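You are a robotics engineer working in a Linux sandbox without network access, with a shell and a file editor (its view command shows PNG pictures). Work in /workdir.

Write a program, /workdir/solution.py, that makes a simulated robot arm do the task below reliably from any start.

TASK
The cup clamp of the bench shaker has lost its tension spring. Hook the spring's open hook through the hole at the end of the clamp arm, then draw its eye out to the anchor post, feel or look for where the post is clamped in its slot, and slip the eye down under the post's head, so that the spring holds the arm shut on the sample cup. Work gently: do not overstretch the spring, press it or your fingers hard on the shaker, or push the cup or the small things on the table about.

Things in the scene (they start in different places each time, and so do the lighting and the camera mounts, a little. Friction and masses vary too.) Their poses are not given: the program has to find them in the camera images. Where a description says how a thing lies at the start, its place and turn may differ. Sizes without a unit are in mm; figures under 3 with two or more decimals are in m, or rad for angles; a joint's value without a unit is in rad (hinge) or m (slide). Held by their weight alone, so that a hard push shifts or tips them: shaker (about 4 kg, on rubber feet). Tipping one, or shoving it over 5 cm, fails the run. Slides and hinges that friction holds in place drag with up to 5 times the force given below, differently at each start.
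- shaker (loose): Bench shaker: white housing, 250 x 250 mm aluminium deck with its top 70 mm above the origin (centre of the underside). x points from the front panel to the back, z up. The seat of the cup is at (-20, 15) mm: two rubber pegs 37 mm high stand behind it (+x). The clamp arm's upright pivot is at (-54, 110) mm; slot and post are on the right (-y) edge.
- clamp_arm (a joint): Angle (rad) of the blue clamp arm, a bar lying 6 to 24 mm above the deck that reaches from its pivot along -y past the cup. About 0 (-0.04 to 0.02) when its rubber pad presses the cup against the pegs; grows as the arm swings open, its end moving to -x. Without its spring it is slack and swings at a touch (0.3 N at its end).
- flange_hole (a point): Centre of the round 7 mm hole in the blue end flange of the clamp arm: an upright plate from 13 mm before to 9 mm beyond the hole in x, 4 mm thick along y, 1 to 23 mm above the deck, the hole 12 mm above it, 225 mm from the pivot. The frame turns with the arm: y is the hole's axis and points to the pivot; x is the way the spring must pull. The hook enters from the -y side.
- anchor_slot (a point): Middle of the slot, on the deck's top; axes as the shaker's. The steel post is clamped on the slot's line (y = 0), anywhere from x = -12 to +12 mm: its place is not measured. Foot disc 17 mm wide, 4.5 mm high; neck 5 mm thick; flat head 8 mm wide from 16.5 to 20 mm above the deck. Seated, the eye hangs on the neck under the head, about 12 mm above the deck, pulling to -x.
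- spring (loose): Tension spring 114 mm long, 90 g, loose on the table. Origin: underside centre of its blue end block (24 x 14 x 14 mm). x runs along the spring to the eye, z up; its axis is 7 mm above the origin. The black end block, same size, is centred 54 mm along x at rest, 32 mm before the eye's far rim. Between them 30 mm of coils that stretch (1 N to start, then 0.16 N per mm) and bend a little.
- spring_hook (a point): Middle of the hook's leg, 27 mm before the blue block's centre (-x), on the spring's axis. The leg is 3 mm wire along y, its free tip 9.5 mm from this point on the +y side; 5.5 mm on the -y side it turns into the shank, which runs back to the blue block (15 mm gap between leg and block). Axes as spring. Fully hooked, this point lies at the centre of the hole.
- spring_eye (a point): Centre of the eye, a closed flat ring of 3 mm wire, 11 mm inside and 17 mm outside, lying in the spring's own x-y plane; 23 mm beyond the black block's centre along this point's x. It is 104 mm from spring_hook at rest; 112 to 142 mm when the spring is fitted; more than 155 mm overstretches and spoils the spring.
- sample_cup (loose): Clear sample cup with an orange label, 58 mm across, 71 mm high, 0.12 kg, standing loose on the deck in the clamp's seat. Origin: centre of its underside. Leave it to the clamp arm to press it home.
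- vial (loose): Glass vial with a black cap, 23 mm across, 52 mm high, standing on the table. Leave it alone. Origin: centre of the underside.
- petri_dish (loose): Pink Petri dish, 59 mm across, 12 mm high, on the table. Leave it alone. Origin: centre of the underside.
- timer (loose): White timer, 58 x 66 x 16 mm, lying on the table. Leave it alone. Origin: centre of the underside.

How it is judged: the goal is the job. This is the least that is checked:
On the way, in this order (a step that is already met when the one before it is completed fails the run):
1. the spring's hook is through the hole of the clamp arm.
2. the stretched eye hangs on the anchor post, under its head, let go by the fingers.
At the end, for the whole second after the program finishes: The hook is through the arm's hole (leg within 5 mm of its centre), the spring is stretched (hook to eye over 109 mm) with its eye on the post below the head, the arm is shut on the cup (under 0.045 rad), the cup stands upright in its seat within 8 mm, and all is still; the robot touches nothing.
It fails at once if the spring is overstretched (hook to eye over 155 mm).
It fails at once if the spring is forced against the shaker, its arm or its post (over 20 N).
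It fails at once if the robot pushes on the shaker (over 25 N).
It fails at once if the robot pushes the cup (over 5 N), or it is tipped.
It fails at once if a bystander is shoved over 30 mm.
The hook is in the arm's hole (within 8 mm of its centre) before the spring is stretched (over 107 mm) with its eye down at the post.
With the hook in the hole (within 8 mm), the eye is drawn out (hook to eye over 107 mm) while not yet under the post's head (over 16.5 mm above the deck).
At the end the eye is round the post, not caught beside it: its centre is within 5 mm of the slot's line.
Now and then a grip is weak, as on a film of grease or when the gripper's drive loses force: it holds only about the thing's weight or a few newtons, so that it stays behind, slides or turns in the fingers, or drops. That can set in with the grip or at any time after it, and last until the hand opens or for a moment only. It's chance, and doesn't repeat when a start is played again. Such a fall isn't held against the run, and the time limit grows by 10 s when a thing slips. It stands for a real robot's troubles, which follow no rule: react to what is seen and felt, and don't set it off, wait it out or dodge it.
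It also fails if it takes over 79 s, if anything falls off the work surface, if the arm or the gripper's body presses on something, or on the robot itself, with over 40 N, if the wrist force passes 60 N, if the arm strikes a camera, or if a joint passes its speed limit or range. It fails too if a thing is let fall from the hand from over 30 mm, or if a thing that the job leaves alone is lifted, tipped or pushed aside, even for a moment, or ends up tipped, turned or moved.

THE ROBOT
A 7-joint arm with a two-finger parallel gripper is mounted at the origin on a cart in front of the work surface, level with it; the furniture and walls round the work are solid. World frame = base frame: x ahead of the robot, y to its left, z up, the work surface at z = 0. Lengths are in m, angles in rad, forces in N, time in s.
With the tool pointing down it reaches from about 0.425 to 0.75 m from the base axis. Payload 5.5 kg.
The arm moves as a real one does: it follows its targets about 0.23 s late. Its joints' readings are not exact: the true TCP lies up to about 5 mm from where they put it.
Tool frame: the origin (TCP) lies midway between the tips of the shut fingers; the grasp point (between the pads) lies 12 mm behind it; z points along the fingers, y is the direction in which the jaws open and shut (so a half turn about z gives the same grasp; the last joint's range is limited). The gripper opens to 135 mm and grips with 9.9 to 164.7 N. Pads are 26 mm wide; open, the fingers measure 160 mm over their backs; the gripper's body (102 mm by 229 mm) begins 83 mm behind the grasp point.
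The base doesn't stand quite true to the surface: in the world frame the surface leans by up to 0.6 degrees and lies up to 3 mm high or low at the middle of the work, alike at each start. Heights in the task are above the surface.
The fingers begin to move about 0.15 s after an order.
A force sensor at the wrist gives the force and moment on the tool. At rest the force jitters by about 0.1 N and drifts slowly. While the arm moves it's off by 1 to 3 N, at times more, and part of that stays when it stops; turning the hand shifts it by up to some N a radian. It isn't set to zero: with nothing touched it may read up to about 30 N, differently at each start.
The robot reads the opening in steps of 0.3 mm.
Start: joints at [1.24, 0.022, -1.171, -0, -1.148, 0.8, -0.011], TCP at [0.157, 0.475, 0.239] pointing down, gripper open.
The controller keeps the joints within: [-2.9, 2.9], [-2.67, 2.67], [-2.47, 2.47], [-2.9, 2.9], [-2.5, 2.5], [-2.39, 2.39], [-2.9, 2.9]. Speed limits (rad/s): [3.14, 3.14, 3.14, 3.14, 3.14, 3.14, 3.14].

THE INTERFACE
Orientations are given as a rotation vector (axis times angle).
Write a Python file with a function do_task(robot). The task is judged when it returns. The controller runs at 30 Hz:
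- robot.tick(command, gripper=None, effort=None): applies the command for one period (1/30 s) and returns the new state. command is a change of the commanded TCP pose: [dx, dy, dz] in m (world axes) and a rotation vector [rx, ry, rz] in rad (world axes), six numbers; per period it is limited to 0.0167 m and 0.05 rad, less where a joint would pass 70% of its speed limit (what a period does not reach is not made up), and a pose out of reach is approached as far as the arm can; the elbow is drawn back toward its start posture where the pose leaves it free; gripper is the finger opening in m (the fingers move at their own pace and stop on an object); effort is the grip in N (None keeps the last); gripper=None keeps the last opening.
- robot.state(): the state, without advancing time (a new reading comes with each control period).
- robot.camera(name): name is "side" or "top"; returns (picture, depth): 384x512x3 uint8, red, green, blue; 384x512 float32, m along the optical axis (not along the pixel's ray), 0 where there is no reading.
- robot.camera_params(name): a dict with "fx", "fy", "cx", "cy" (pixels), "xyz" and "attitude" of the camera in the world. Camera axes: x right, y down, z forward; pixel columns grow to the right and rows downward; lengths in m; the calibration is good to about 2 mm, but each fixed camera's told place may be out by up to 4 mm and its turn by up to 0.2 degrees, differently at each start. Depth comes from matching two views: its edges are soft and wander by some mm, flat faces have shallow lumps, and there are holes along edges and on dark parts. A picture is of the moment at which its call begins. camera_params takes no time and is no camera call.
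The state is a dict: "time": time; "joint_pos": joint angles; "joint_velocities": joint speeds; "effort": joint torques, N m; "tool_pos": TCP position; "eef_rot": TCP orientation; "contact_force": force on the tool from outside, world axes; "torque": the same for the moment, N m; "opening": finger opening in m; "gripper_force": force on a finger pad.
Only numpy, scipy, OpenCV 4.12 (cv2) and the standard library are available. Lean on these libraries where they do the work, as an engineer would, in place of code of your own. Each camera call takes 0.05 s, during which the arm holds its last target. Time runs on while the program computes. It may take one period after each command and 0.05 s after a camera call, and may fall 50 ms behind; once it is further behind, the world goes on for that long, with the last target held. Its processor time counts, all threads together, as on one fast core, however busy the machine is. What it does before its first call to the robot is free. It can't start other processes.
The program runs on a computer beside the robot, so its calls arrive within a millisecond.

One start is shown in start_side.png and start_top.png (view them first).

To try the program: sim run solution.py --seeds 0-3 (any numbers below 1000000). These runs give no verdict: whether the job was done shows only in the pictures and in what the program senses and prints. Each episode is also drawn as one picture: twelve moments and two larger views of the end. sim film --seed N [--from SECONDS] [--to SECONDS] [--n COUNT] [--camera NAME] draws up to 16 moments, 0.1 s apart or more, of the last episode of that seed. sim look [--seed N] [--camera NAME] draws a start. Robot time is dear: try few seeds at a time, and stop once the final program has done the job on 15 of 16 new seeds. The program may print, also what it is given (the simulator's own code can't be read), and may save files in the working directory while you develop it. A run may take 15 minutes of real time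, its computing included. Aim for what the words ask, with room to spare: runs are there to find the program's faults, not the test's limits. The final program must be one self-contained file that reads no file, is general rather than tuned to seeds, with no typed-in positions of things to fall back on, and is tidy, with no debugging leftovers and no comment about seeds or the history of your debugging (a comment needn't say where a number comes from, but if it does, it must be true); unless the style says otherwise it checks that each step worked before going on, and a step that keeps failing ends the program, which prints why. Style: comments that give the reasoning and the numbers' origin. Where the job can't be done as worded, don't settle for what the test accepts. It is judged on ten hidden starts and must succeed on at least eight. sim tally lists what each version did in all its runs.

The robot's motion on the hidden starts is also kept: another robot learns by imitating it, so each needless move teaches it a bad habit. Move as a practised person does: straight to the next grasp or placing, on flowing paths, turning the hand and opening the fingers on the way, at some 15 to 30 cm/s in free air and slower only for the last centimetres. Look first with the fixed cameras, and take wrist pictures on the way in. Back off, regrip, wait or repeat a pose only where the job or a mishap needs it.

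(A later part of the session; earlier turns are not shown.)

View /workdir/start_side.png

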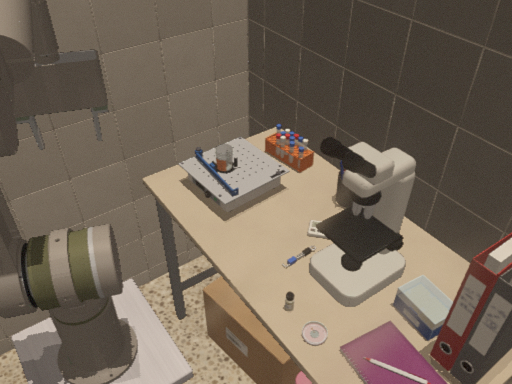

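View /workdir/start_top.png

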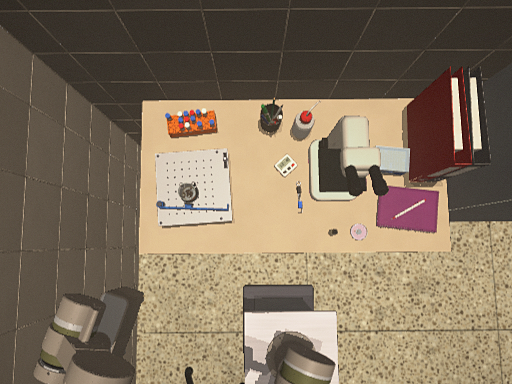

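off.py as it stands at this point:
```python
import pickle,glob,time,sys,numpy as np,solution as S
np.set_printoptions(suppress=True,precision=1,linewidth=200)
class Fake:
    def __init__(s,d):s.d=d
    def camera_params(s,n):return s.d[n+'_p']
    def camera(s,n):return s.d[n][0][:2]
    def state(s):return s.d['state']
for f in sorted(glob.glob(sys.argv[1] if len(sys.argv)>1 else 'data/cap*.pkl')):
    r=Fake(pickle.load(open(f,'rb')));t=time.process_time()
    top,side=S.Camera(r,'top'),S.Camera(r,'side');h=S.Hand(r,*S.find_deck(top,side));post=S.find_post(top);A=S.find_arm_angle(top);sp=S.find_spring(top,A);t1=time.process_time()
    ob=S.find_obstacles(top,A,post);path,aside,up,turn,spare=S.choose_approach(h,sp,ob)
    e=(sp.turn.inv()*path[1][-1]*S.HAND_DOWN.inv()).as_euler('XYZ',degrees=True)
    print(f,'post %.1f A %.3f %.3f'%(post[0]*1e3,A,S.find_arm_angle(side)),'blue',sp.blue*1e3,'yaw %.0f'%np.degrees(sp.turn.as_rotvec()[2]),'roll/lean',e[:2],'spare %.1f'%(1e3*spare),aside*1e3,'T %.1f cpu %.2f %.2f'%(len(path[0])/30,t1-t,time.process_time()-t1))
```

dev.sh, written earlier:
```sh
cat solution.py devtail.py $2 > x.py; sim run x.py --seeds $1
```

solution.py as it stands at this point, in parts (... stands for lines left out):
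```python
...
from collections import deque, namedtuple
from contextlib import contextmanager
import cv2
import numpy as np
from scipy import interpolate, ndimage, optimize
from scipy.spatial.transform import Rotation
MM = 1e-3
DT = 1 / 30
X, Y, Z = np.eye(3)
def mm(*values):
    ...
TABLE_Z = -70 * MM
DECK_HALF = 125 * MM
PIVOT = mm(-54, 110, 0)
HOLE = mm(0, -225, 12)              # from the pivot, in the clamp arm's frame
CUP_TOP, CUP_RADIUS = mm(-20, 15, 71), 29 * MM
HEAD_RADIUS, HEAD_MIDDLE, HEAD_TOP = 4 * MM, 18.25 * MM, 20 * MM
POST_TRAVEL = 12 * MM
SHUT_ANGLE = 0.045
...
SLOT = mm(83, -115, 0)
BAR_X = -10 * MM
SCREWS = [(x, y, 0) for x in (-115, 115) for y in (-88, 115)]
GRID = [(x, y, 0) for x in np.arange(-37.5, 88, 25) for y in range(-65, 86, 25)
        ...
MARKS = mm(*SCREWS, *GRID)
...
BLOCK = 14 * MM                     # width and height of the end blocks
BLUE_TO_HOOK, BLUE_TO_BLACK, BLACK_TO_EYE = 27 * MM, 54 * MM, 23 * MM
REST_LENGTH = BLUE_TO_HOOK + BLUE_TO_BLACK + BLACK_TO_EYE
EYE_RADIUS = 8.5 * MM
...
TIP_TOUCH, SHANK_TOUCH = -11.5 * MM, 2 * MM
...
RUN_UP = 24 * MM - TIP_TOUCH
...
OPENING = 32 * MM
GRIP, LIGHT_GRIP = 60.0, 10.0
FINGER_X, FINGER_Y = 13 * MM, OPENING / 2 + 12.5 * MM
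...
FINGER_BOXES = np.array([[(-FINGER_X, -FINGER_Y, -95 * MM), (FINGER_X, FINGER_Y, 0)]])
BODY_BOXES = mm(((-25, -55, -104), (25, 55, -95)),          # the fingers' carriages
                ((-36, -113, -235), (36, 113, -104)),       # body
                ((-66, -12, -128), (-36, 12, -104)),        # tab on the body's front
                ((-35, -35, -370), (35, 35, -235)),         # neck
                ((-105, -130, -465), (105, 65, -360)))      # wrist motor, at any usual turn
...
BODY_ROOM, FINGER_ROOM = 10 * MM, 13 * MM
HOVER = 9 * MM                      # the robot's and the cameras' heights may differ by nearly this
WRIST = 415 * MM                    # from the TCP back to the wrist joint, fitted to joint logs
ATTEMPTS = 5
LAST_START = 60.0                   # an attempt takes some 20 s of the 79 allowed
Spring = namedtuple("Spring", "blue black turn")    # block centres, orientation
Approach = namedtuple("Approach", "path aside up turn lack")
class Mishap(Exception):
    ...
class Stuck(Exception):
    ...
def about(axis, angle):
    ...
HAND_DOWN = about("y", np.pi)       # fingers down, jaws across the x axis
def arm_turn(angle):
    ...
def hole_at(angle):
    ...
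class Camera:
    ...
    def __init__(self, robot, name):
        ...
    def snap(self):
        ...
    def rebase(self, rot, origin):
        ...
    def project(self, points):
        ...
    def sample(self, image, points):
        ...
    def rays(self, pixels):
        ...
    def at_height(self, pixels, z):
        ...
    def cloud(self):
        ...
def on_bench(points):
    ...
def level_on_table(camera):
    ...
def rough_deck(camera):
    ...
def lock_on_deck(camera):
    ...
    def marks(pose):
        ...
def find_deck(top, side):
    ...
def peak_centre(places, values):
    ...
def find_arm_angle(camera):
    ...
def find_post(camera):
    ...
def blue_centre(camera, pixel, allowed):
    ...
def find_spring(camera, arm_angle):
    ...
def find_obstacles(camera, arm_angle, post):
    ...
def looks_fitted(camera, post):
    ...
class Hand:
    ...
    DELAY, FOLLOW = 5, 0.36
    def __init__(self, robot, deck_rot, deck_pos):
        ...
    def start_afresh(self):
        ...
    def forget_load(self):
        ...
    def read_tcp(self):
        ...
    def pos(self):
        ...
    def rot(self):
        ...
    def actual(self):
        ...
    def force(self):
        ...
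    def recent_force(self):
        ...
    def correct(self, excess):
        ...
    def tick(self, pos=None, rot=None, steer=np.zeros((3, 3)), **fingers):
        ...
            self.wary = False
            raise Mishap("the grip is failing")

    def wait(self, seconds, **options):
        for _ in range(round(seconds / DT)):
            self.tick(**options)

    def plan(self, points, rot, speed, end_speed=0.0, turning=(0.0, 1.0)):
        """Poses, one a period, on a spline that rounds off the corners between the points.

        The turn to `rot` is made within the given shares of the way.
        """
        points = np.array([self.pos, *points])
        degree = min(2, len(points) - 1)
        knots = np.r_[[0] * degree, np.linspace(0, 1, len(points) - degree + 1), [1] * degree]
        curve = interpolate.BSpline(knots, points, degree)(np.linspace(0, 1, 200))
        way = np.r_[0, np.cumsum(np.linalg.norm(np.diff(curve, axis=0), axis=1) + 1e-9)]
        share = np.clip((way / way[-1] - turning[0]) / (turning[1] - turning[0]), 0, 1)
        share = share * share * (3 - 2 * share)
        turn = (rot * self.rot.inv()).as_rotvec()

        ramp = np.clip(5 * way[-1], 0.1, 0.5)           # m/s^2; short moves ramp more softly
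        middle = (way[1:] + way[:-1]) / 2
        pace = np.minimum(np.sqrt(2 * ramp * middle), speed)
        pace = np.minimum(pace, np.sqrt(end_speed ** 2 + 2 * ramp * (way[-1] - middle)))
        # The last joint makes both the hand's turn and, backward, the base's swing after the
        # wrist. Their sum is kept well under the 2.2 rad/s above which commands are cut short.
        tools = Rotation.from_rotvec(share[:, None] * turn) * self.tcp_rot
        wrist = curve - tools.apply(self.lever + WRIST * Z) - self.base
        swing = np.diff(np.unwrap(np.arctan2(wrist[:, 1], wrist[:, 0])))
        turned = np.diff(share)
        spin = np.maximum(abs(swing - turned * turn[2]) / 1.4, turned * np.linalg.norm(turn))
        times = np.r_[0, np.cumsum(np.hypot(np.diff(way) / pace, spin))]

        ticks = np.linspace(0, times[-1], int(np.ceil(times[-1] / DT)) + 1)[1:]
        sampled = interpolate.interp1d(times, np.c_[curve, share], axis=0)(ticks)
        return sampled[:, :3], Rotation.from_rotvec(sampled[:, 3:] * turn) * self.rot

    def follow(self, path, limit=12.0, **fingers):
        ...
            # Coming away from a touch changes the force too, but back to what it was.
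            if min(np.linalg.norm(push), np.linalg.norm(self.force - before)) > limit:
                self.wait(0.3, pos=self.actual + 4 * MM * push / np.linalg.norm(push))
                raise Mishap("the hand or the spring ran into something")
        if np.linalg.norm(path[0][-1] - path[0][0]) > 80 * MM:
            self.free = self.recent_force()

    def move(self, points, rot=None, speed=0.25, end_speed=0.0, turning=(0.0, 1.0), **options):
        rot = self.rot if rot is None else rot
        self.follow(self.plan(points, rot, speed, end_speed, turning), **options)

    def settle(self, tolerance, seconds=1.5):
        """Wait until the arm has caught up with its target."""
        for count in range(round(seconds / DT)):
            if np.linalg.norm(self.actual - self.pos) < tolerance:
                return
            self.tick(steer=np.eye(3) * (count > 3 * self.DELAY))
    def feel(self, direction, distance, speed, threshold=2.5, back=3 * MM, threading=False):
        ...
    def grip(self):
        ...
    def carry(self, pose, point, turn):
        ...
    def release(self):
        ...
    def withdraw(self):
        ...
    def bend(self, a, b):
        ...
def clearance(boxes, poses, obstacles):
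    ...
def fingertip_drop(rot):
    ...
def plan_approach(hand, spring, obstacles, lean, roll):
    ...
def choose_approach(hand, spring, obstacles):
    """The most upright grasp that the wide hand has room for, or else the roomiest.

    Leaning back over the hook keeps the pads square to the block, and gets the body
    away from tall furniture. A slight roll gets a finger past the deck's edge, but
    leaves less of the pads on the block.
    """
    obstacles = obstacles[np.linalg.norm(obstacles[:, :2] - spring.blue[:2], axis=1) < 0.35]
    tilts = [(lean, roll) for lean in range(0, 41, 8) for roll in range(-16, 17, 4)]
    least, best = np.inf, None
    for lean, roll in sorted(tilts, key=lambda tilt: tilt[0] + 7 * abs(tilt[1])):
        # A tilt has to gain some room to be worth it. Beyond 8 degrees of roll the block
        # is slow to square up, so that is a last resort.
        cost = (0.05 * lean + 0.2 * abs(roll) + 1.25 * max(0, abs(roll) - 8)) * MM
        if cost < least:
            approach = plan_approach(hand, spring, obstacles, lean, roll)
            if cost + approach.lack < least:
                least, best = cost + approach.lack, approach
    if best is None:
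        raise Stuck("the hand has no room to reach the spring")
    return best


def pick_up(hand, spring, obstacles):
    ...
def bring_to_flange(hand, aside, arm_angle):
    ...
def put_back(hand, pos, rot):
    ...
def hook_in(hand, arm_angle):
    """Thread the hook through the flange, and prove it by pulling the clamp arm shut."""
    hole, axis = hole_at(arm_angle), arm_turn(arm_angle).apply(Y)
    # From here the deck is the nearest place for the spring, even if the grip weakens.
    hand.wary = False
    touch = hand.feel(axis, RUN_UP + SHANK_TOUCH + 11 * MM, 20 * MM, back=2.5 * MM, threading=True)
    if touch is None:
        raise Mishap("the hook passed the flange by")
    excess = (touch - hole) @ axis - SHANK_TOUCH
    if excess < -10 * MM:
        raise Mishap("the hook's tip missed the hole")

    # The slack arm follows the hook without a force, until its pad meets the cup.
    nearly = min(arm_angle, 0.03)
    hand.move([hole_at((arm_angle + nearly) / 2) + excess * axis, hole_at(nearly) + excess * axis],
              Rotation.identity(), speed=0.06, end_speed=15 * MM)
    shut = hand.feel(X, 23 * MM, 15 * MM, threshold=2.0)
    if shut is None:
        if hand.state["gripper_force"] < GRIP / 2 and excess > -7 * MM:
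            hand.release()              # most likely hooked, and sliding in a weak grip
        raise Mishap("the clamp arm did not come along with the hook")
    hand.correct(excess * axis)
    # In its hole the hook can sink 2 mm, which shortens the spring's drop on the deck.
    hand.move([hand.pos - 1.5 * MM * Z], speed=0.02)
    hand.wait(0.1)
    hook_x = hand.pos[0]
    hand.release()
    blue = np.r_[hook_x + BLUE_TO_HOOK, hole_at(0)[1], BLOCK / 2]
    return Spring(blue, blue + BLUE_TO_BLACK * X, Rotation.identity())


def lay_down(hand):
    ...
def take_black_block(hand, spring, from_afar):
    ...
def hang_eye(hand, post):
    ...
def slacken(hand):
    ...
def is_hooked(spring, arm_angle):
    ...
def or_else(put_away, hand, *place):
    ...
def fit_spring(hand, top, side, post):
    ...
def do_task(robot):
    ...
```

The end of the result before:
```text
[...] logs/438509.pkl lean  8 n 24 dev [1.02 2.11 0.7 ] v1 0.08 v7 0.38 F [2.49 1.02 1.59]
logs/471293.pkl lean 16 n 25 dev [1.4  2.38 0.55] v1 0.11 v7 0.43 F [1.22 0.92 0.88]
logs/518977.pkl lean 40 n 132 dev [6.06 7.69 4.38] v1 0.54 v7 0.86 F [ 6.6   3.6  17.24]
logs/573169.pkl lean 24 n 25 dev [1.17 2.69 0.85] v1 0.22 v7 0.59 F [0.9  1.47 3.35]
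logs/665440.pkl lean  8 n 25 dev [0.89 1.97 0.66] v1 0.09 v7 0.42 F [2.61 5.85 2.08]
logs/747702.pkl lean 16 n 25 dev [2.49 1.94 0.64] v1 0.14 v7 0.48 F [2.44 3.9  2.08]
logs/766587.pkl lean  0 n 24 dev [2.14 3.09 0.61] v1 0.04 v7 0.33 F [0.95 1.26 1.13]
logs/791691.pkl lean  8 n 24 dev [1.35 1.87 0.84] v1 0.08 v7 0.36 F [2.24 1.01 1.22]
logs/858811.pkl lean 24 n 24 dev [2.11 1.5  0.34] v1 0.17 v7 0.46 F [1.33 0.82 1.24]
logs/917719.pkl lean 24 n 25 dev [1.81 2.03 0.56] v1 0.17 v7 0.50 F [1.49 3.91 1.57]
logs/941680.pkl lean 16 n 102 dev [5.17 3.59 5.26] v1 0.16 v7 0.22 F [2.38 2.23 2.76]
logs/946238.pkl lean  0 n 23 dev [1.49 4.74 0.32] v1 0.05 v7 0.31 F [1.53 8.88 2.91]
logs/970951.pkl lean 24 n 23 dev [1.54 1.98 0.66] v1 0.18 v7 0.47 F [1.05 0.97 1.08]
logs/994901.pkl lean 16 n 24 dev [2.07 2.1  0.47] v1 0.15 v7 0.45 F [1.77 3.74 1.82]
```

```bash
cd /workdir && cat > chk.py <<'E'
import pickle,numpy as np,solution as S,time
from scipy.spatial.transform import Rotation as R
np.set_printoptions(suppress=True,linewidth=200,precision=2)
class Fake:
    def __init__(s,d):s.d=d
    def camera_params(s,n):return s.d[n+'_p']
    def camera(s,n):return s.d[n][0][:2]
    def state(s):return s.d['state']
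d=pickle.load(open('logs/518977.pkl','rb'));r=Fake(d)
top,side=S.Camera(r,'top'),S.Camera(r,'side');h=S.Hand(r,*S.find_deck(top,side));post=S.find_post(top);A=S.find_arm_angle(top);sp=S.find_spring(top,A)
ob=S.find_obstacles(top,A,post);ob=ob[np.linalg.norm(ob[:,:2]-sp.blue[:2],axis=1)<.35]
print('base',h.base)
for lean in range(0,41,8):print(lean,np.array([S.plan_approach(h,sp,ob,lean,ro).lack*1e3 for ro in range(-16,17,4)]))
for l in d['log'][::6]:
    if 1<l['time']<11:
        rot=h.deck_rot.inv()*R.from_rotvec(l['eef_rot'])
        p=l['tool_pos']+(np.array([0,0,0]) if l['time']<5.4 else (rot*S.HAND_DOWN.inv()*S.about('y',np.radians(40))).apply([.041,0,0]))
        w=h.deck_rot.apply(p-rot.apply([0,0,S.WRIST])-h.base)
        print('%.1f'%l['time'],'r %.3f az %.2f'%(np.hypot(*w[:2]),np.arctan2(w[1],w[0])),l['joint_pos'][[0,2,3,6]])
E
OMP_NUM_THREADS=1 python3 chk.py
```

```text
base [-0.51 -0.24 -0.07]
0 [ inf 9.86 9.86 4.75 5.04  inf  inf  inf  inf]
8 [ inf  inf  inf 7.32 5.04  inf  inf  inf  inf]
16 [ inf  inf  inf 8.56 5.04  inf  inf  inf  inf]
24 [ inf  inf  inf 8.55 5.04  inf  inf  inf  inf]
32 [ inf  inf  inf 7.32 5.04  inf  inf  inf  inf]
40 [ inf  inf  inf 7.16 2.37 1.96 1.51  inf  inf]
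1.1 r 0.442 az 1.05 [ 1.04 -1.36 -0.   -0.16]
1.3 r 0.404 az 0.94 [ 0.92 -1.47 -0.   -0.22]
1.5 r 0.365 az 0.81 [ 0.79 -1.6   0.01 -0.29]
1.7 r 0.326 az 0.66 [ 0.62 -1.72  0.06 -0.38]
1.9 r 0.291 az 0.49 [ 0.41 -1.83  0.13 -0.5 ]
2.1 r 0.262 az 0.29 [ 0.14 -1.94  0.25 -0.68]
2.3 r 0.242 az 0.07 [-0.18 -2.04  0.4  -0.89]
2.5 r 0.235 az -0.15 [-0.48 -2.11  0.53 -1.1 ]
2.7 r 0.243 az -0.35 [-0.72 -2.16  0.63 -1.29]
2.9 r 0.270 az -0.46 [-0.8  -2.19  0.67 -1.4 ]
3.1 r 0.295 az -0.43 [-0.74 -2.23  0.68 -1.42]
3.3 r 0.313 az -0.36 [-0.64 -2.25  0.69 -1.42]
3.5 r 0.323 az -0.31 [-0.58 -2.27  0.71 -1.43]
3.7 r 0.327 az -0.29 [-0.56 -2.28  0.72 -1.45]
3.9 r 0.328 az -0.29 [-0.56 -2.28  0.73 -1.46]
4.1 r 0.328 az -0.28 [-0.55 -2.29  0.73 -1.46]
4.3 r 0.328 az -0.28 [-0.55 -2.29  0.73 -1.46]
4.5 r 0.328 az -0.28 [-0.55 -2.29  0.73 -1.47]
4.7 r 0.328 az -0.28 [-0.55 -2.29  0.73 -1.47]
4.9 r 0.328 az -0.28 [-0.55 -2.29  0.73 -1.48]
5.1 r 0.328 az -0.28 [-0.55 -2.29  0.73 -1.48]
5.3 r 0.328 az -0.28 [-0.55 -2.29  0.74 -1.48]
5.5 r 0.328 az -0.29 [-0.55 -2.29  0.74 -1.48]
5.7 r 0.327 az -0.29 [-0.56 -2.29  0.73 -1.47]
5.9 r 0.323 az -0.32 [-0.59 -2.28  0.72 -1.46]
6.1 r 0.311 az -0.37 [-0.66 -2.27  0.71 -1.46]
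6.3 r 0.279 az -0.38 [-0.71 -2.29  0.68 -1.36]
6.5 r 0.242 az -0.30 [-0.67 -2.35  0.63 -1.14]
6.7 r 0.216 az -0.17 [-0.51 -2.38  0.51 -0.85]
6.9 r 0.201 az -0.02 [-0.25 -2.38  0.31 -0.47]
7.1 r 0.194 az 0.12 [ 0.06 -2.38  0.04 -0.05]
7.3 r 0.194 az 0.25 [ 0.38 -2.39 -0.23  0.39]
7.5 r 0.202 az 0.40 [ 0.65 -2.4  -0.45  0.77]
7.7 r 0.212 az 0.51 [ 0.8  -2.4  -0.54  0.96]
7.9 r 0.218 az 0.55 [ 0.85 -2.4  -0.57  1.03]
8.1 r 0.222 az 0.57 [ 0.87 -2.4  -0.58  1.05]
8.3 r 0.225 az 0.59 [ 0.88 -2.4  -0.59  1.07]
8.5 r 0.227 az 0.60 [ 0.89 -2.39 -0.59  1.08]
8.7 r 0.230 az 0.61 [ 0.9  -2.39 -0.6   1.09]
8.9 r 0.232 az 0.62 [ 0.91 -2.38 -0.6   1.1 ]
9.1 r 0.235 az 0.64 [ 0.92 -2.38 -0.61  1.12]
9.3 r 0.238 az 0.65 [ 0.93 -2.38 -0.61  1.13]
9.5 r 0.241 az 0.66 [ 0.94 -2.37 -0.62  1.14]
9.7 r 0.244 az 0.67 [ 0.95 -2.37 -0.62  1.15]
9.9 r 0.247 az 0.68 [ 0.96 -2.36 -0.62  1.16]
10.1 r 0.250 az 0.69 [ 0.97 -2.36 -0.63  1.17]
10.3 r 0.248 az 0.68 [ 0.96 -2.36 -0.63  1.16]
10.5 r 0.246 az 0.66 [ 0.94 -2.36 -0.62  1.13]
10.7 r 0.244 az 0.61 [ 0.87 -2.36 -0.58  1.04]
10.9 r 0.243 az 0.54 [ 0.77 -2.35 -0.51  0.88]
```

```bash
cd /workdir && cp solution.py prev.py && python3 - <<'E'
s=open('solution.py').read()
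def rep(a,b):
    global s
    assert s.count(a)==1,a
    s=s.replace(a,b)
rep('''end_speed=0.0, turning=(0.0, 1.0)):
        """Poses''','''end_speed=0.0, turning=(0.0, 1.0), swing_rate=1.4):
        """Poses''')
rep('''        The turn to `rot` is made within the given shares of the way.
''','''        The turn to `rot` is made within the given shares of the way, and the base
        swings at no more than about `swing_rate`.
''')
rep('''        # The last joint makes both the hand's turn and, backward, the base's swing after the
        # wrist. Their sum is kept well under the 2.2 rad/s above which commands are cut short.
        tools = Rotation.from_rotvec(share[:, None] * turn) * self.tcp_rot
        wrist = curve - tools.apply(self.lever + WRIST * Z) - self.base
        swing = np.diff(np.unwrap(np.arctan2(wrist[:, 1], wrist[:, 0])))
        turned = np.diff(share)
        spin = np.maximum(abs(swing - turned * turn[2]) / 1.4, turned * np.linalg.norm(turn))
''','''        # The base swings after the wrist; joint logs show it going up to 2.5 times as far
        # when the wrist is close to it.
        tools = Rotation.from_rotvec(share[:, None] * turn) * self.tcp_rot
        wrist = curve - tools.apply(self.lever + WRIST * Z) - self.base
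        swing = np.diff(np.unwrap(np.arctan2(wrist[:, 1], wrist[:, 0])))
        swing *= np.interp(np.linalg.norm(wrist[1:, :2], axis=1), [0.2, 0.33], [2.5, 1])
        # The last joint makes both the hand's turn and, backward, the base's swing. Their sum
        # is kept well under the 2.2 rad/s above which commands are cut short.
        turned = np.diff(share)
        spin = np.max([abs(swing - turned * turn[2]) / 1.4, abs(swing) / swing_rate,
                       turned * np.linalg.norm(turn)], axis=0)
''')
rep('''    def move(self, points, rot=None, speed=0.25, end_speed=0.0, turning=(0.0, 1.0), **options):
        rot = self.rot if rot is None else rot
        self.follow(self.plan(points, rot, speed, end_speed, turning), **options)
''','''    def move(self, points, rot=None, speed=0.25, end_speed=0.0, turning=(0.0, 1.0),
             swing_rate=1.4, **options):
        rot = self.rot if rot is None else rot
        self.follow(self.plan(points, rot, speed, end_speed, turning, swing_rate), **options)
''')
rep('''    nearly = min(arm_angle, 0.03)
''','''    # Turning a leaning hand swings the base, and the hook keeps to its arc only if that is slow.
    nearly = min(arm_angle, 0.03)
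''')
rep("Rotation.identity(), speed=0.06, end_speed=15 * MM)","Rotation.identity(), speed=0.06, end_speed=15 * MM, swing_rate=0.15)")
rep('''        # A tilt has to gain some room to be worth it. Beyond 8 degrees of roll the block
        # is slow to square up, so that is a last resort.
        cost = (0.05 * lean + 0.2 * abs(roll) + 1.25 * max(0, abs(roll) - 8)) * MM
''','''        # A tilt has to gain some room to be worth it, and large ones are a last resort:
        # beyond 24 degrees of lean the arm folds up tightly at the flange, and beyond
        # 8 degrees of roll the block is slow to square up.
        cost = MM * (0.05 * lean + 0.25 * max(0, lean - 24)
                     + 0.2 * abs(roll) + 1.25 * max(0, abs(roll) - 8))
''')
open('solution.py','w').write(s)
E
awk 'length>100{print FNR": "length}' solution.py
OMP_NUM_THREADS=1 python3 off.py 'logs/*.pkl' | cut -c1-16,65-
cat > force40.py <<'E'

_ca=choose_approach
def choose_approach(hand,spring,obstacles):
    if hand.state['time']>3:return _ca(hand,spring,obstacles)
    return plan_approach(hand,spring,obstacles[np.linalg.norm(obstacles[:, :2] - spring.blue[:2], axis=1) < 0.35],40,0)
E
sh dev.sh 208 force40.py; sh dev.sh 208
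```

```text
logs/041890.pkl . ] yaw -43 roll/lean [ -0. -16.] spare 0.0 [0. 0. 0.] T 4.0 cpu 0.19 0.05
logs/051302.pkl . ] yaw -34 roll/lean [0. 0.] spare 0.0 [0. 0. 0.] T 3.8 cpu 0.18 0.04
logs/056322.pkl . ] yaw -17 roll/lean [  0. -24.] spare 0.0 [0. 0. 0.] T 3.5 cpu 0.16 0.06
logs/065482.pkl . ] yaw -25 roll/lean [4. 0.] spare 6.9 [ -6.6 -14.    0. ] T 3.4 cpu 0.16 0.14
logs/107283.pkl . ] yaw 5 roll/lean [-0. -8.] spare 0.0 [0. 0. 0.] T 3.2 cpu 0.17 0.05
logs/147450.pkl . ] yaw 19 roll/lean [-8.  0.] spare 4.0 [0. 0. 0.] T 3.3 cpu 0.16 0.19
logs/189675.pkl . ] yaw 15 roll/lean [0. 0.] spare 0.0 [0. 0. 0.] T 3.1 cpu 0.16 0.04
logs/280154.pkl . ] yaw -12 roll/lean [0. 0.] spare 0.0 [0. 0. 0.] T 3.3 cpu 0.16 0.04
logs/281466.pkl . ] yaw 3 roll/lean [  0. -24.] spare 0.0 [0. 0. 0.] T 3.6 cpu 0.16 0.06
logs/436526.pkl . ] yaw 48 roll/lean [-4.  0.] spare 6.3 [0. 0. 0.] T 3.1 cpu 0.22 0.27
logs/438509.pkl . ] yaw -0 roll/lean [ -0. -16.] spare 0.0 [0. 0. 0.] T 3.4 cpu 0.17 0.05
logs/471293.pkl . ] yaw -9 roll/lean [ 0. -8.] spare 0.0 [-0.4 -2.4  0. ] T 3.3 cpu 0.17 0.04
logs/518977.pkl . ] yaw 36 roll/lean [0. 0.] spare 5.0 [0. 0. 0.] T 3.0 cpu 0.17 0.11
logs/573169.pkl . ] yaw -20 roll/lean [  8. -24.] spare 1.9 [ -4.4 -12.2   0. ] T 3.6 cpu 0.18 0.23
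logs/665440.pkl . ] yaw -15 roll/lean [ 0. -8.] spare 0.0 [0. 0. 0.] T 3.5 cpu 0.19 0.05
logs/747702.pkl . ] yaw 9 roll/lean [  0. -16.] spare 0.0 [0. 0. 0.] T 3.4 cpu 0.18 0.05
logs/766587.pkl . ] yaw 6 roll/lean [4. 0.] spare 0.0 [  1.2 -10.8   0. ] T 3.1 cpu 0.17 0.05
logs/791691.pkl . ] yaw 18 roll/lean [-0.  0.] spare 0.0 [0. 0. 0.] T 3.1 cpu 0.17 0.04
logs/858811.pkl . ] yaw -1 roll/lean [  0. -24.] spare 0.0 [ 0.2 11.9  0. ] T 3.6 cpu 0.16 0.09
logs/917719.pkl . ] yaw 10 roll/lean [-0.  0.] spare 0.0 [0. 0. 0.] T 3.1 cpu 0.17 0.04
logs/941680.pkl . ] yaw 14 roll/lean [  4. -16.] spare 8.3 [  3.8 -15.7   0. ] T 3.2 cpu 0.16 0.16
logs/942517.pkl . ] yaw 17 roll/lean [-4.  0.] spare 6.1 [0. 0. 0.] T 3.2 cpu 0.17 0.18
logs/946238.pkl . ] yaw 18 roll/lean [-0.  0.] spare 0.0 [0. 0. 0.] T 3.2 cpu 0.16 0.04
logs/970951.pkl . ] yaw -30 roll/lean [ -0. -24.] spare 0.0 [0. 0. 0.] T 3.7 cpu 0.17 0.08
logs/994901.pkl . ] yaw -20 roll/lean [ -0. -16.] spare 0.0 [0. 0. 0.] T 3.5 cpu 0.17 0.05
seed 208: ran (25.89 s, 0.11 s of it while the program computed)
  peaks (forces smoothed over 0.04 s; joint_speed as a share of its limit): {'wrist_N': 11.61, 'joint_speed': 0.48}
  printed:
      log 518977
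      post 89.7
      angle 0.165 [ -91.  -111.9   12. ]
      spring [  11.1 -185.3  -63. ] [  54.8 -153.5  -63. ] yaw 36
          lat -0.3/-0.5 -0.0/0.2 0.1/0.4 0.1/0.5 0.1/0.7 0.2/0.8 Fmax [ 6.6  3.5 11. ]
      t=5.6 feel [-0. -0. -1.] [  22.6 -176.2  -61.1] now [  22.8 -176.1  -61.2] err [0. 0. 0.]
          lat 0.2/0.6 0.0/0.4 0.0/0.5 0.1/0.4 0.1/0.4 0.1/0.4 0.1/0.3 0.1/0.3 0.1/0.3 0.0/0.1 Fmax [1.7 5.4 1.5]
      t=11.4 feel [0.2 1.  0. ] [ -90.6 -109.8   12.1] now [ -90.5 -109.6   12. ] err [0.  0.  0.6]
          lat 0.4/0.9 0.3/0.5 0.3/0.3 Fmax [4.1 1.5 3.3]
      t=15.0 feel [1. 0. 0.] [ -52.  -114.5   12.2] now [ -51.2 -114.4   12.1] err [0.  0.  0.6]
          lat -0.2/1.2 0.2/-0.1 Fmax [5.3 2.  2.7]
      t=19.2 feel [1. 0. 0.] [  76.9 -114.6   18. ] now [  76.9 -114.6   17.9] err [0.  0.2 0.6]
          lat -1.0/-0.2 -1.4/-0.2 -1.7/-0.3 -0.3/-0.0 -0.1/-0.0 0.0/-0.0 Fmax [0.7 1.  0.9]
      t=23.1 feel [-0. -0. -1.] None now [  89.4 -115.    13.2] err [0.  0.2 0.6]
      angle -0.017 [ -50.2 -115.    12. ]
    The spring is fitted.
seed 208 drawn, picture: /workdir/pics/film_69_208.png
1 run
seed 208: ran (20.81 s, 0.12 s of it while the program computed)
  peaks (forces smoothed over 0.04 s; joint_speed as a share of its limit): {'wrist_N': 13.1, 'joint_speed': 0.3}
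  printed:
      log 518977
      post 89.7
      angle 0.165 [ -91.  -111.9   12. ]
      spring [  11.1 -185.3  -63. ] [  54.8 -153.5  -63. ] yaw 36
      roll/lean [-0.  0.] lack 5.0 aside [0. 0. 0.]
          lat 0.2/-0.0 0.2/0.1 0.2/0.1 0.2/0.1 0.2/0.1 Fmax [ 3.7  1.3 13. ]
      t=4.5 feel [-0. -0. -1.] [  14.5 -182.8  -67.6] now [  14.5 -182.8  -67.6] err [0. 0. 0.]
          lat 0.6/2.6 -0.8/2.4 -1.1/2.1 -0.9/0.2 -1.4/-1.6 -0.3/-1.3 1.4/-0.2 0.7/0.2 0.6/0.4 0.4/0.4 0.3/0.3 0.2/0.3 Fmax [1.5 8.9 1.5]
      t=9.3 feel [0.2 1.  0. ] [ -90.6 -110.3   12.3] now [ -90.9 -109.9   12.2] err [0.  0.  2.4]
          lat -0.4/0.3 -0.6/0.2 -0.6/0.3 Fmax [3.2 1.6 1.2]
      t=11.1 feel [1. 0. 0.] [ -51.9 -115.8   12.2] now [ -51.3 -115.6   12.2] err [0.  0.  2.4]
          lat -0.8/1.5 -0.8/-1.9 -0.4/-1.6 Fmax [8.2 5.1 1.7]
      t=15.1 feel [1. 0. 0.] [  76.4 -115.4   16.7] now [  76.7 -115.2   16.6] err [-0.  -0.3  2.4]
          lat 0.0/0.2 0.5/0.2 0.2/0.2 0.2/0.1 0.1/0.1 Fmax [0.6 0.6 1.5]
      t=18.0 feel [-0. -0. -1.] None now [  89.  -114.9   13.1] err [-0.  -0.3  2.4]
      angle -0.016 [ -50.3 -115.    12. ]
    The spring is fitted.
seed 208 drawn, picture: /workdir/pics/film_70_208.png
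1 run
```

```bash
cd /workdir && sim run solution.py --seeds 300-307 | grep -v drawn
```

```text
seed 300: ran (20.44 s, 0.06 s of it while the program computed)
  peaks (forces smoothed over 0.04 s; joint_speed as a share of its limit): {'wrist_N': 9.91, 'joint_speed': 0.29}
  printed:
    The spring is fitted.
seed 301: ran (19.39 s, 0.07 s of it while the program computed)
  peaks (forces smoothed over 0.04 s; joint_speed as a share of its limit): {'wrist_N': 13.46, 'joint_speed': 0.26}
  printed:
    The spring is fitted.
seed 302: ran (21.06 s, 0.14 s of it while the program computed)
  peaks (forces smoothed over 0.04 s; joint_speed as a share of its limit): {'wrist_N': 10.95, 'joint_speed': 0.15}
  printed:
    The spring is fitted.
seed 303: ran (57.48 s, 0.23 s of it while the program computed)
  peaks (forces smoothed over 0.04 s; joint_speed as a share of its limit): {'wrist_N': 59.8, 'joint_speed': 0.32}
  printed:
    Attempt 1, at 11.8 s: the fingers did not close on the spring's block.
    Attempt 2, at 22.8 s: the fingers did not close on the spring's block.
    Attempt 3, at 33.7 s: the fingers did not close on the spring's block.
    Attempt 4, at 42.9 s: the fingers did not close on the spring's block.
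    Attempt 5, at 51.8 s: the fingers did not close on the spring's block.
    Giving up: 5 attempts failed.
seed 304: ran (21.15 s, 0.07 s of it while the program computed)
  peaks (forces smoothed over 0.04 s; joint_speed as a share of its limit): {'wrist_N': 10.82, 'joint_speed': 0.35}
  printed:
    The spring is fitted.
seed 305: ran (21.75 s, 0.07 s of it while the program computed)
  peaks (forces smoothed over 0.04 s; joint_speed as a share of its limit): {'wrist_N': 12.05, 'joint_speed': 0.16}
  printed:
    The spring is fitted.
seed 306: ran (43.38 s, 0.07 s of it while the program computed)
  peaks (forces smoothed over 0.04 s; joint_speed as a share of its limit): {'wrist_N': 13.55, 'joint_speed': 0.18}
  printed:
    Attempt 1, at 3.9 s: a finger came down on something.
    Attempt 2, at 12.3 s: a finger came down on something.
    Attempt 3, at 20.7 s: a finger came down on something.
    Attempt 4, at 29.1 s: a finger came down on something.
    Attempt 5, at 37.5 s: a finger came down on something.
    Giving up: 5 attempts failed.
seed 307: ran (20.61 s, 0.06 s of it while the program computed)
  peaks (forces smoothed over 0.04 s; joint_speed as a share of its limit): {'wrist_N': 8.65, 'joint_speed': 0.23}
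  printed:
    The spring is fitted.
8 run
```

```bash
cd /workdir && ls pics/*_303.png pics/*_306.png; cp pics/film_*_303.png f303.png; cp pics/film_*_306.png f306.png; cat > once.py <<'E'

ATTEMPTS=1
E
sh dev.sh 303,306 once.py
```

View /workdir/f303.png

View /workdir/f306.png

```text
pics/film_78_303.png
pics/film_78_306.png
seed 303: ran (21.33 s, 0.12 s of it while the program computed)
  peaks (forces smoothed over 0.04 s; joint_speed as a share of its limit): {'wrist_N': 15.14, 'joint_speed': 0.32}
  printed:
      log 678666
      post 73.6
      angle 0.156 [ -89.  -112.3   12. ]
      spring [ -23.1 -262.3  -63. ] [  28.7 -247.1  -63. ] yaw 16
      roll/lean [-0.  0.] lack 0.0 aside [0. 0. 0.]
          lat 0.3/-0.1 0.2/0.0 0.2/0.1 0.2/0.1 0.1/0.1 0.2/0.1 0.1/0.0 0.2/0.1 Fmax [ 4.1  1.1 14.9]
      t=5.1 feel [-0. -0. -1.] [ -19.1 -261.1  -72.6] now [ -19.1 -261.1  -72.6] err [0. 0. 0.]
          lat -0.3/1.7 -0.5/0.8 -0.4/0.6 -0.4/0.5 -0.3/0.4 -0.3/0.4 -0.3/0.4 -0.2/0.3 -0.3/0.3 0.2/0.3 -0.1/0.1 Fmax [0.9 6.9 1.6]
      t=9.3 feel [0.2 1.  0. ] [ -88.1 -108.4   12.2] now [ -88.4 -108.2   12.1] err [ 0.   0.  -2.6]
          lat -0.4/0.2 -0.6/0.2 -0.6/0.2 -0.4/0.1 Fmax [3.4 1.7 2.1]
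      t=11.2 feel [1. 0. 0.] [ -50.3 -113.4   12.1] now [ -49.9 -113.3   12.1] err [ 0.   0.  -2.6]
          lat -0.1/-0.0 -0.3/-0.0 0.0/0.4 1.2/0.0 Fmax [6.7 3.4 2.2]
      t=15.0 feel [1. 0. 0.] [  59.8 -114.1   18.7] now [  60.1 -113.8   18.3] err [ 0.3  2.  -2.6]
          lat 0.4/-0.7 -0.0/-0.9 -0.1/-0.5 -0.5/0.0 Fmax [0.7 1.8 1.3]
      t=18.5 feel [-0. -0. -1.] None now [  71.8 -114.8   13.2] err [ 0.3  2.  -2.6]
      angle -0.016 [ -50.3 -115.    12. ]
    The spring is fitted.
seed 306: ran (9.9 s, 0.12 s of it while the program computed)
  peaks (forces smoothed over 0.04 s; joint_speed as a share of its limit): {'wrist_N': 13.45, 'joint_speed': 0.18}
  printed:
      log 047817
      post 92.0
      angle 0.175 [ -93.1 -111.6   12. ]
      spring [  82.5 -253.1  -63. ] [ 134.1 -237.2  -63. ] yaw 17
      roll/lean [0. 0.] lack 0.0 aside [0. 0. 0.]
          lat 0.3/0.1 Fmax [ 3.2  1.7 14.5]
      t=4.0 feel [-0. -0. -1.] [  86.6 -251.8  -61.2] now [  86.7 -251.8  -61.2] err [0. 0. 0.]
    Attempt 1, at 4.0 s: a finger came down on something.
    Giving up: 1 attempts failed.
seed 303 drawn, picture: /workdir/pics/film_80_303.png
seed 306 drawn, picture: /workdir/pics/film_80_306.png
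2 run
```

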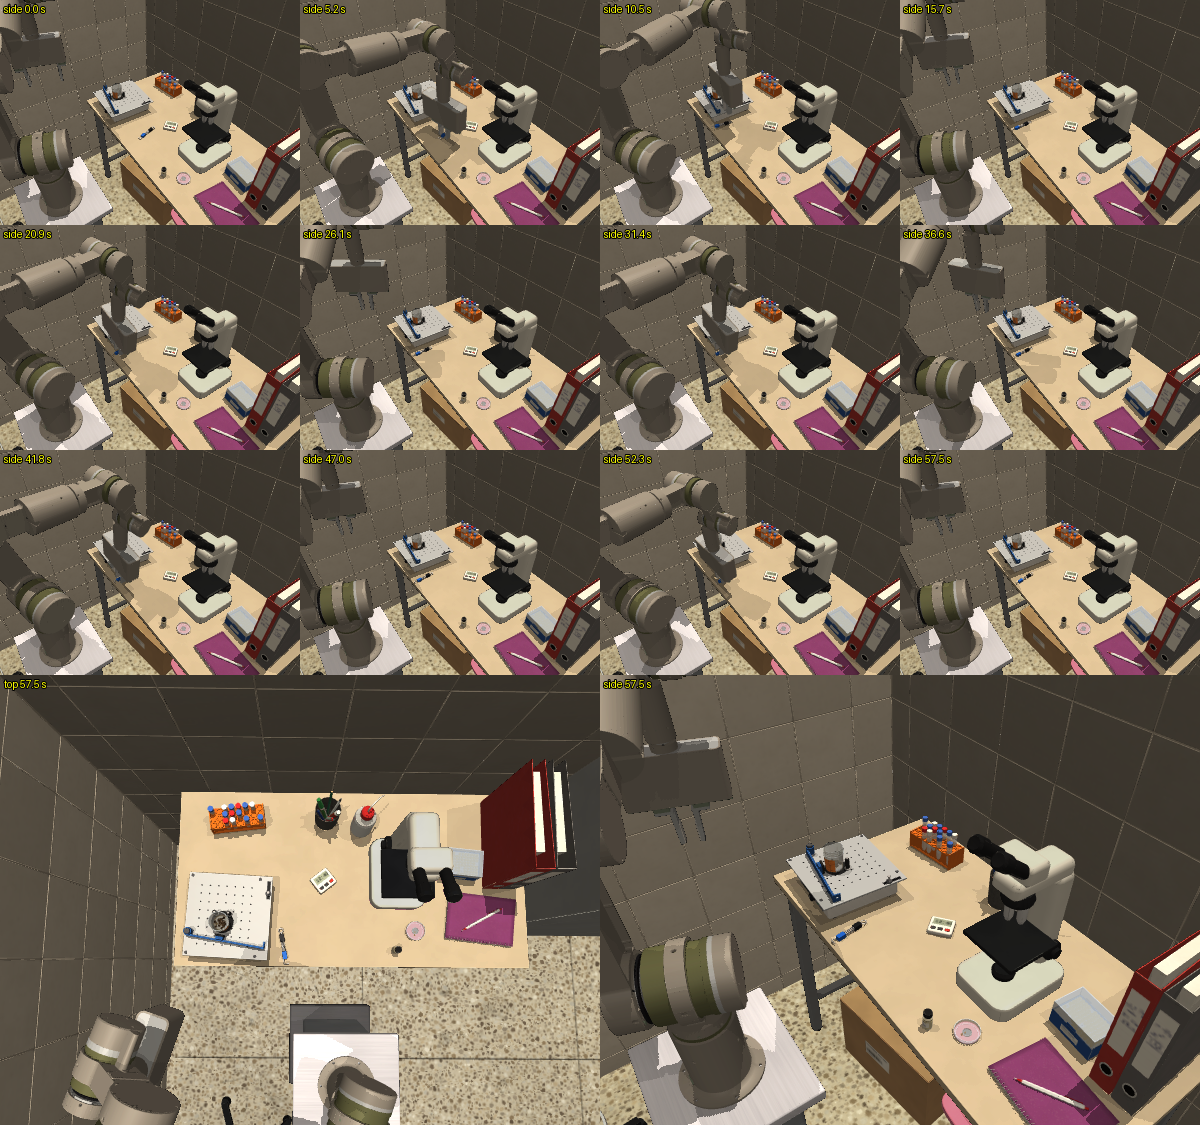

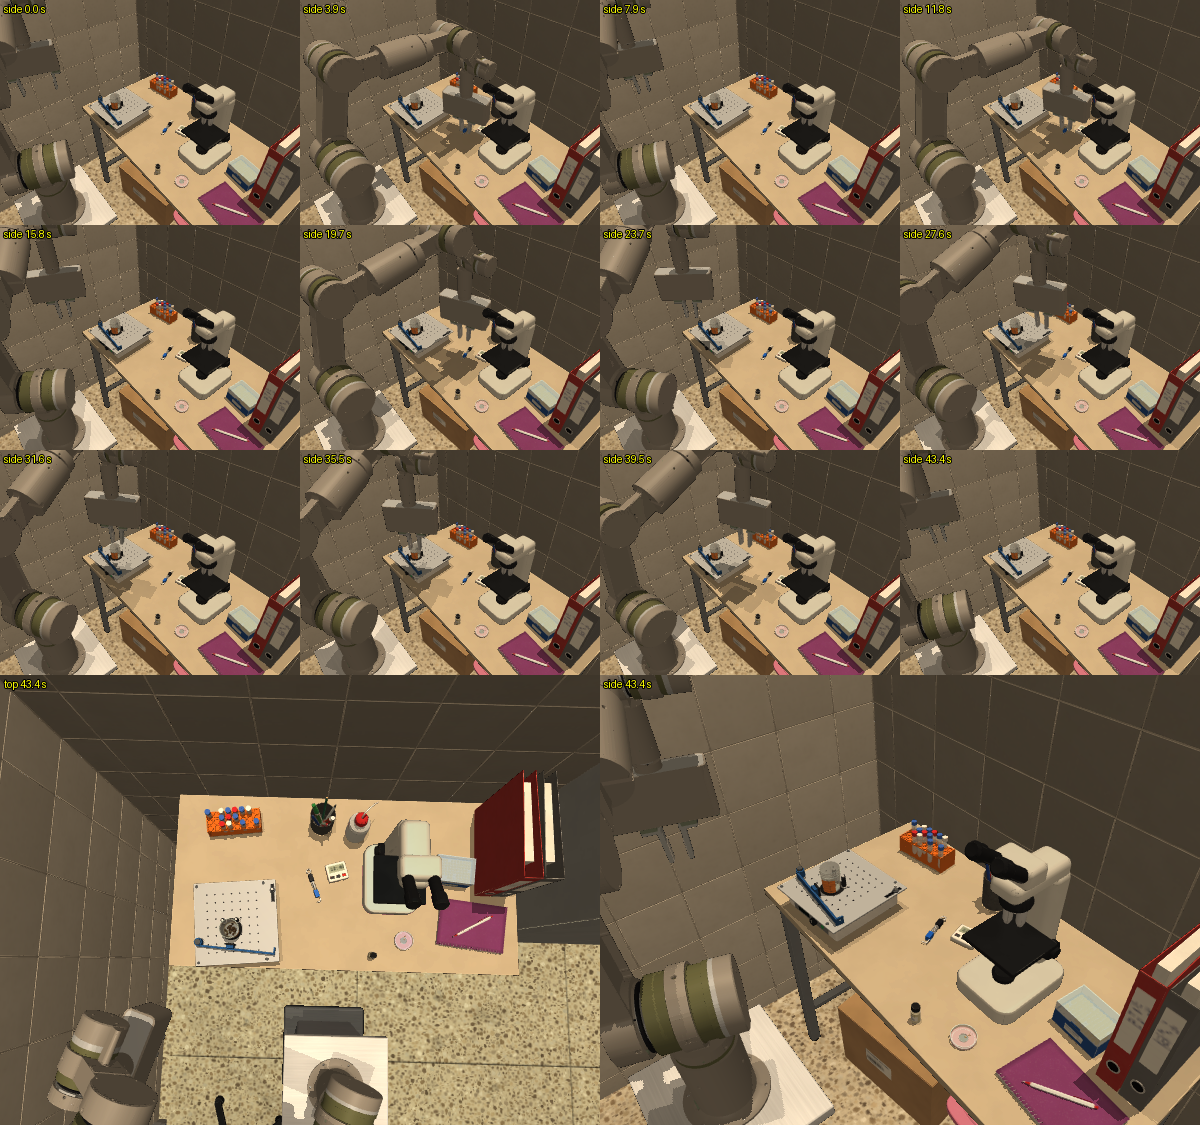

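```bash
cd /workdir && python3 - <<'E'
import cv2,numpy as np
im=cv2.imread('f303.png');T=[]
for k in (1,2,3,4,6,8,10,11):
    r,c=divmod(k,4);T.append(cv2.resize(im[r*225+65:r*225+160,c*300+80:c*300+175],(400,400),interpolation=cv2.INTER_CUBIC))
T.append(cv2.resize(im[860:980,200:320],(400,400),interpolation=cv2.INTER_CUBIC))
cv2.imwrite('z.png',np.vstack([np.hstack(T[i:i+3]) for i in (0,3,6)]))
E
sim tally | tail -6; cat inj1.py inj2.py
```

View /workdir/z.png

```text
version 16, x.py: 4 runs, on seeds 42,44,116,208; peak wrist force 18 N, highest fall 0 mm, largest shift of a thing to be left alone 0 mm
version 17, solution.py: 16 runs, on seeds 200-215; peak wrist force 20 N, highest fall 1 mm, largest shift of a thing to be left alone 0 mm
version 18, x.py: 1 runs, on seeds 208; peak wrist force 12 N, highest fall 0 mm, largest shift of a thing to be left alone 0 mm
version 19, x.py: 1 runs, on seeds 208; peak wrist force 13 N, highest fall 0 mm, largest shift of a thing to be left alone 0 mm
version 20, solution.py as it stands: 8 runs, on seeds 300-307; peak wrist force 60 N, highest fall 36 mm, largest shift of a thing to be left alone 0 mm
version 21, x.py: 2 runs, on seeds 303,306; peak wrist force 15 N, highest fall 0 mm, largest shift of a thing to be left alone 0 mm
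_hi=hook_in
def hook_in(hand,a):
    r=_hi(hand,a);l=[l for l in _log if l['tag']=='release' and l['opening']<.0145][-1]
    print('  believed blue',r.blue*1e3,'tcp at release',l['tool_pos']*1e3,l['ref']*1e3);raise Mishap('test')
# fault injection: the fingers let go once, at a moment chosen by the start
_t2=Hand.tick;_st={'n':0}
def _inj(self,*a,**k):
    mode=_st.setdefault('mode',MODES[int(abs(self.deck_pos[0])*1e3)%1 if len(MODES)==1 else _st['k']])
    if _st['n']==0 and self.holding:
        p=self.actual
        hit={'snap':self.stretching and p[2]>.024 and p[0]>.07,'carry':not self.stretching and p[2]>-.005,'weak':not self.stretching and p[2]>-.05,
             'runup':not self.stretching and p[2]>.005 and p[1]>-.132,'weakdraw':self.stretching and p[2]>.016}[mode]
        if hit:_st['n']=1;print('  inject',mode,self.state['time'],p*1e3)
    if 1<=_st['n']<=8:
        _st['n']+=1
        if mode.startswith('weak'):k=dict(k,effort=9.9)
        elif _st['n']<=4:k=dict(k,gripper=.02)
        elif self.holding:k=dict(k,gripper=0.)
    return _t2(self,*a,**k)
Hand.tick=_inj
```

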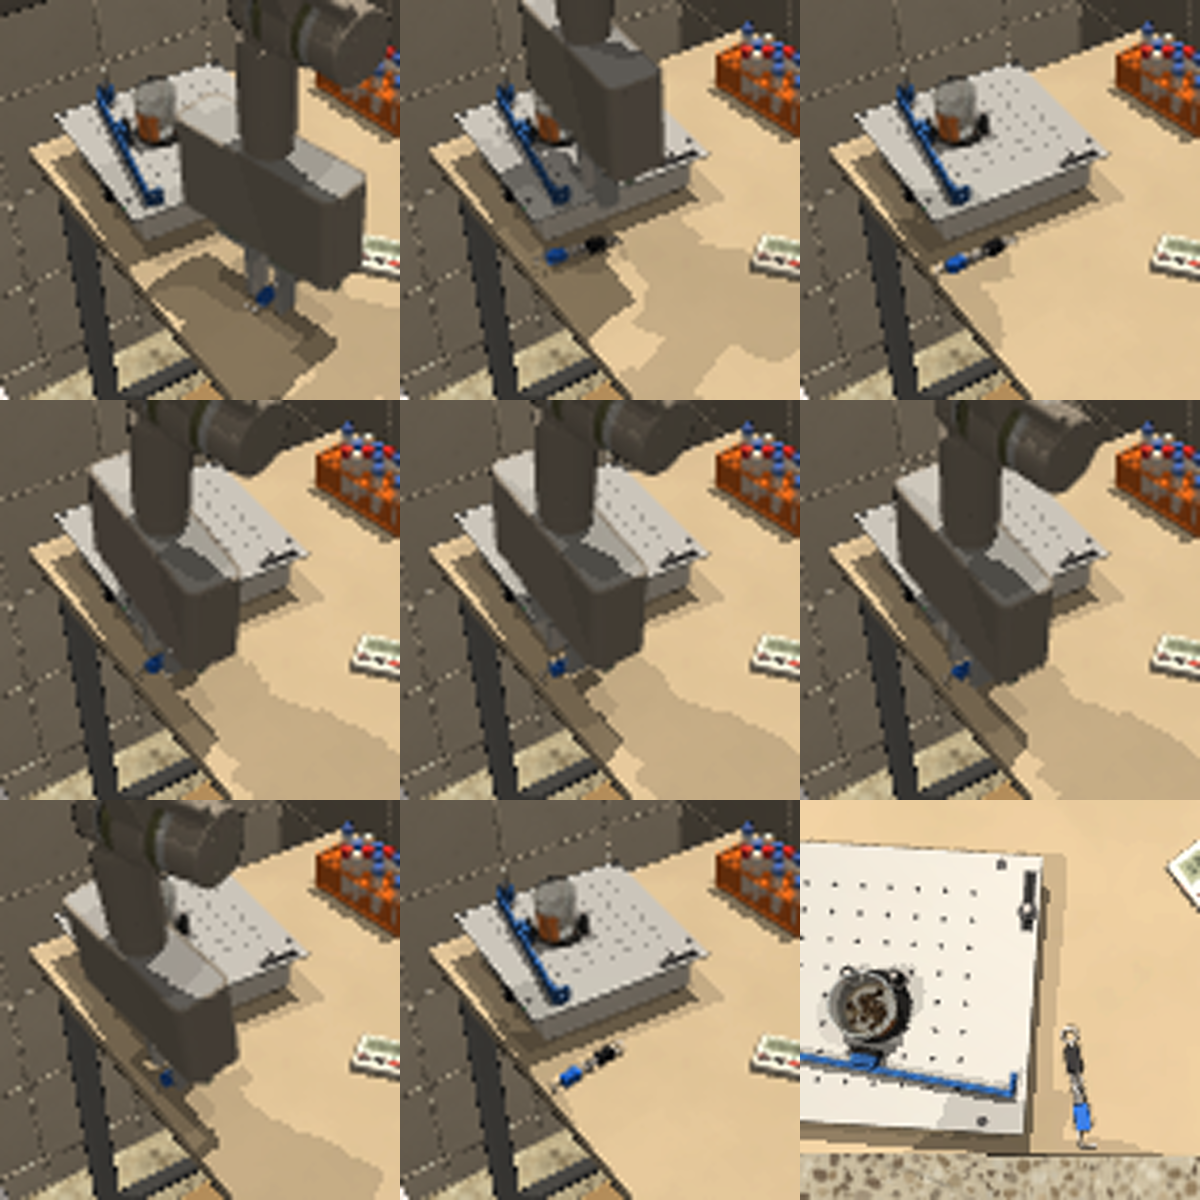

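```bash
cd /workdir && cat > snaps.py <<'E'

_cams={}
_ci=Camera.__init__
def _cinit(self,robot,name):_ci(self,robot,name);_cams[name]=self
Camera.__init__=_cinit
_f2=Hand.feel
def _fs(self,d,*a,**k):
    if d[1]>.9 and self.holding:_cams['side'].snap()
    r=_f2(self,d,*a,**k)
    if d[0]>.9 and not self.stretching:_cams['side'].snap()
    return r
Hand.feel=_fs
E
cat > loose.py <<'E'

# fault injection: the grip goes slack for a moment, unnoticed
_t3=Hand.tick;_lo={'n':0}
def _loose(self,*a,**k):
    if _lo['n']==0 and self.holding and self.actual[2]>-.03:_lo['n']=1
    if 1<=_lo['n']<=30:
        _lo['n']+=1;self.wary=False
        k=dict(k,gripper=.01395,effort=9.9) if _lo['n']<=16 else dict(k,gripper=0.,effort=60.)
        print('%.1f/%.1f'%(self.state['opening']*1e3,self.state['gripper_force']),end=' ')
    return _t3(self,*a,**k)
Hand.tick=_loose
E
cat snaps.py loose.py > e1.py; echo "ATTEMPTS=2" >> e1.py; sh dev.sh 303 e1.py
```

```text
seed 303: ran (18.06 s, 0.49 s of it while the program computed)
  peaks (forces smoothed over 0.04 s; joint_speed as a share of its limit): {'wrist_N': 15.15, 'joint_speed': 0.32}
  printed:
      log 678666
      post 73.6
      angle 0.156 [ -89.  -112.3   12. ]
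      spring [ -23.1 -262.3  -63. ] [  28.7 -247.1  -63. ] yaw 16
      roll/lean [-0.  0.] lack 0.0 aside [0. 0. 0.]
          lat 0.3/-0.1 0.2/0.0 0.2/0.1 0.2/0.1 0.1/0.1 0.2/0.1 0.1/0.0 0.2/0.1 Fmax [ 4.1  0.9 14.7]
      t=5.1 feel [-0. -0. -1.] [ -19.1 -261.1  -72.6] now [ -19.1 -261.1  -72.6] err [0. 0. 0.]
    13.5/60.0 14.0/9.9 14.0/9.9 14.0/9.9 14.0/9.9 14.0/9.9 14.0/9.9 14.0/4.5 14.0/1.9 14.0/1.7 14.0/1.6 14.0/1.6 14.0/1.6 14.0/1.5 14.0/3.2 14.0/1.4 14.0/1.4 14.0/1.5 14.0/1.5 14.0/1.5 13.5/58.1 13.5/60.0 13.5/60.0 13.5/60.0 13.5/60.0 13.5/60.0 13.5/60.0 13.5/60.0 13.5/60.0 13.5/60.0       lat -0.8/1.6 -0.8/1.4 -0.8/1.4 -1.0/1.1 -0.5/0.9 -0.4/0.6 -0.2/0.3 -0.0/0.1 -0.3/0.1 Fmax [ 3.2 13.1  7.4]
      t=9.1 feel [0.2 1.  0. ] [ -91.4 -126.4   12.1] now [ -91.5 -126.    12.1] err [ 0.   0.  -2.6]
    Attempt 1, at 12.2 s: the hook's tip missed the hole; then the hand or the spring ran into something.
      angle 0.156 [ -89.  -112.3   12. ]
      spring [-21.7 -60.8   7. ] [ 29.  -79.2   7. ] yaw -20
    Giving up: the hand has no room to reach the spring.
seed 303 drawn, picture: /workdir/pics/film_81_303.png
1 run
```

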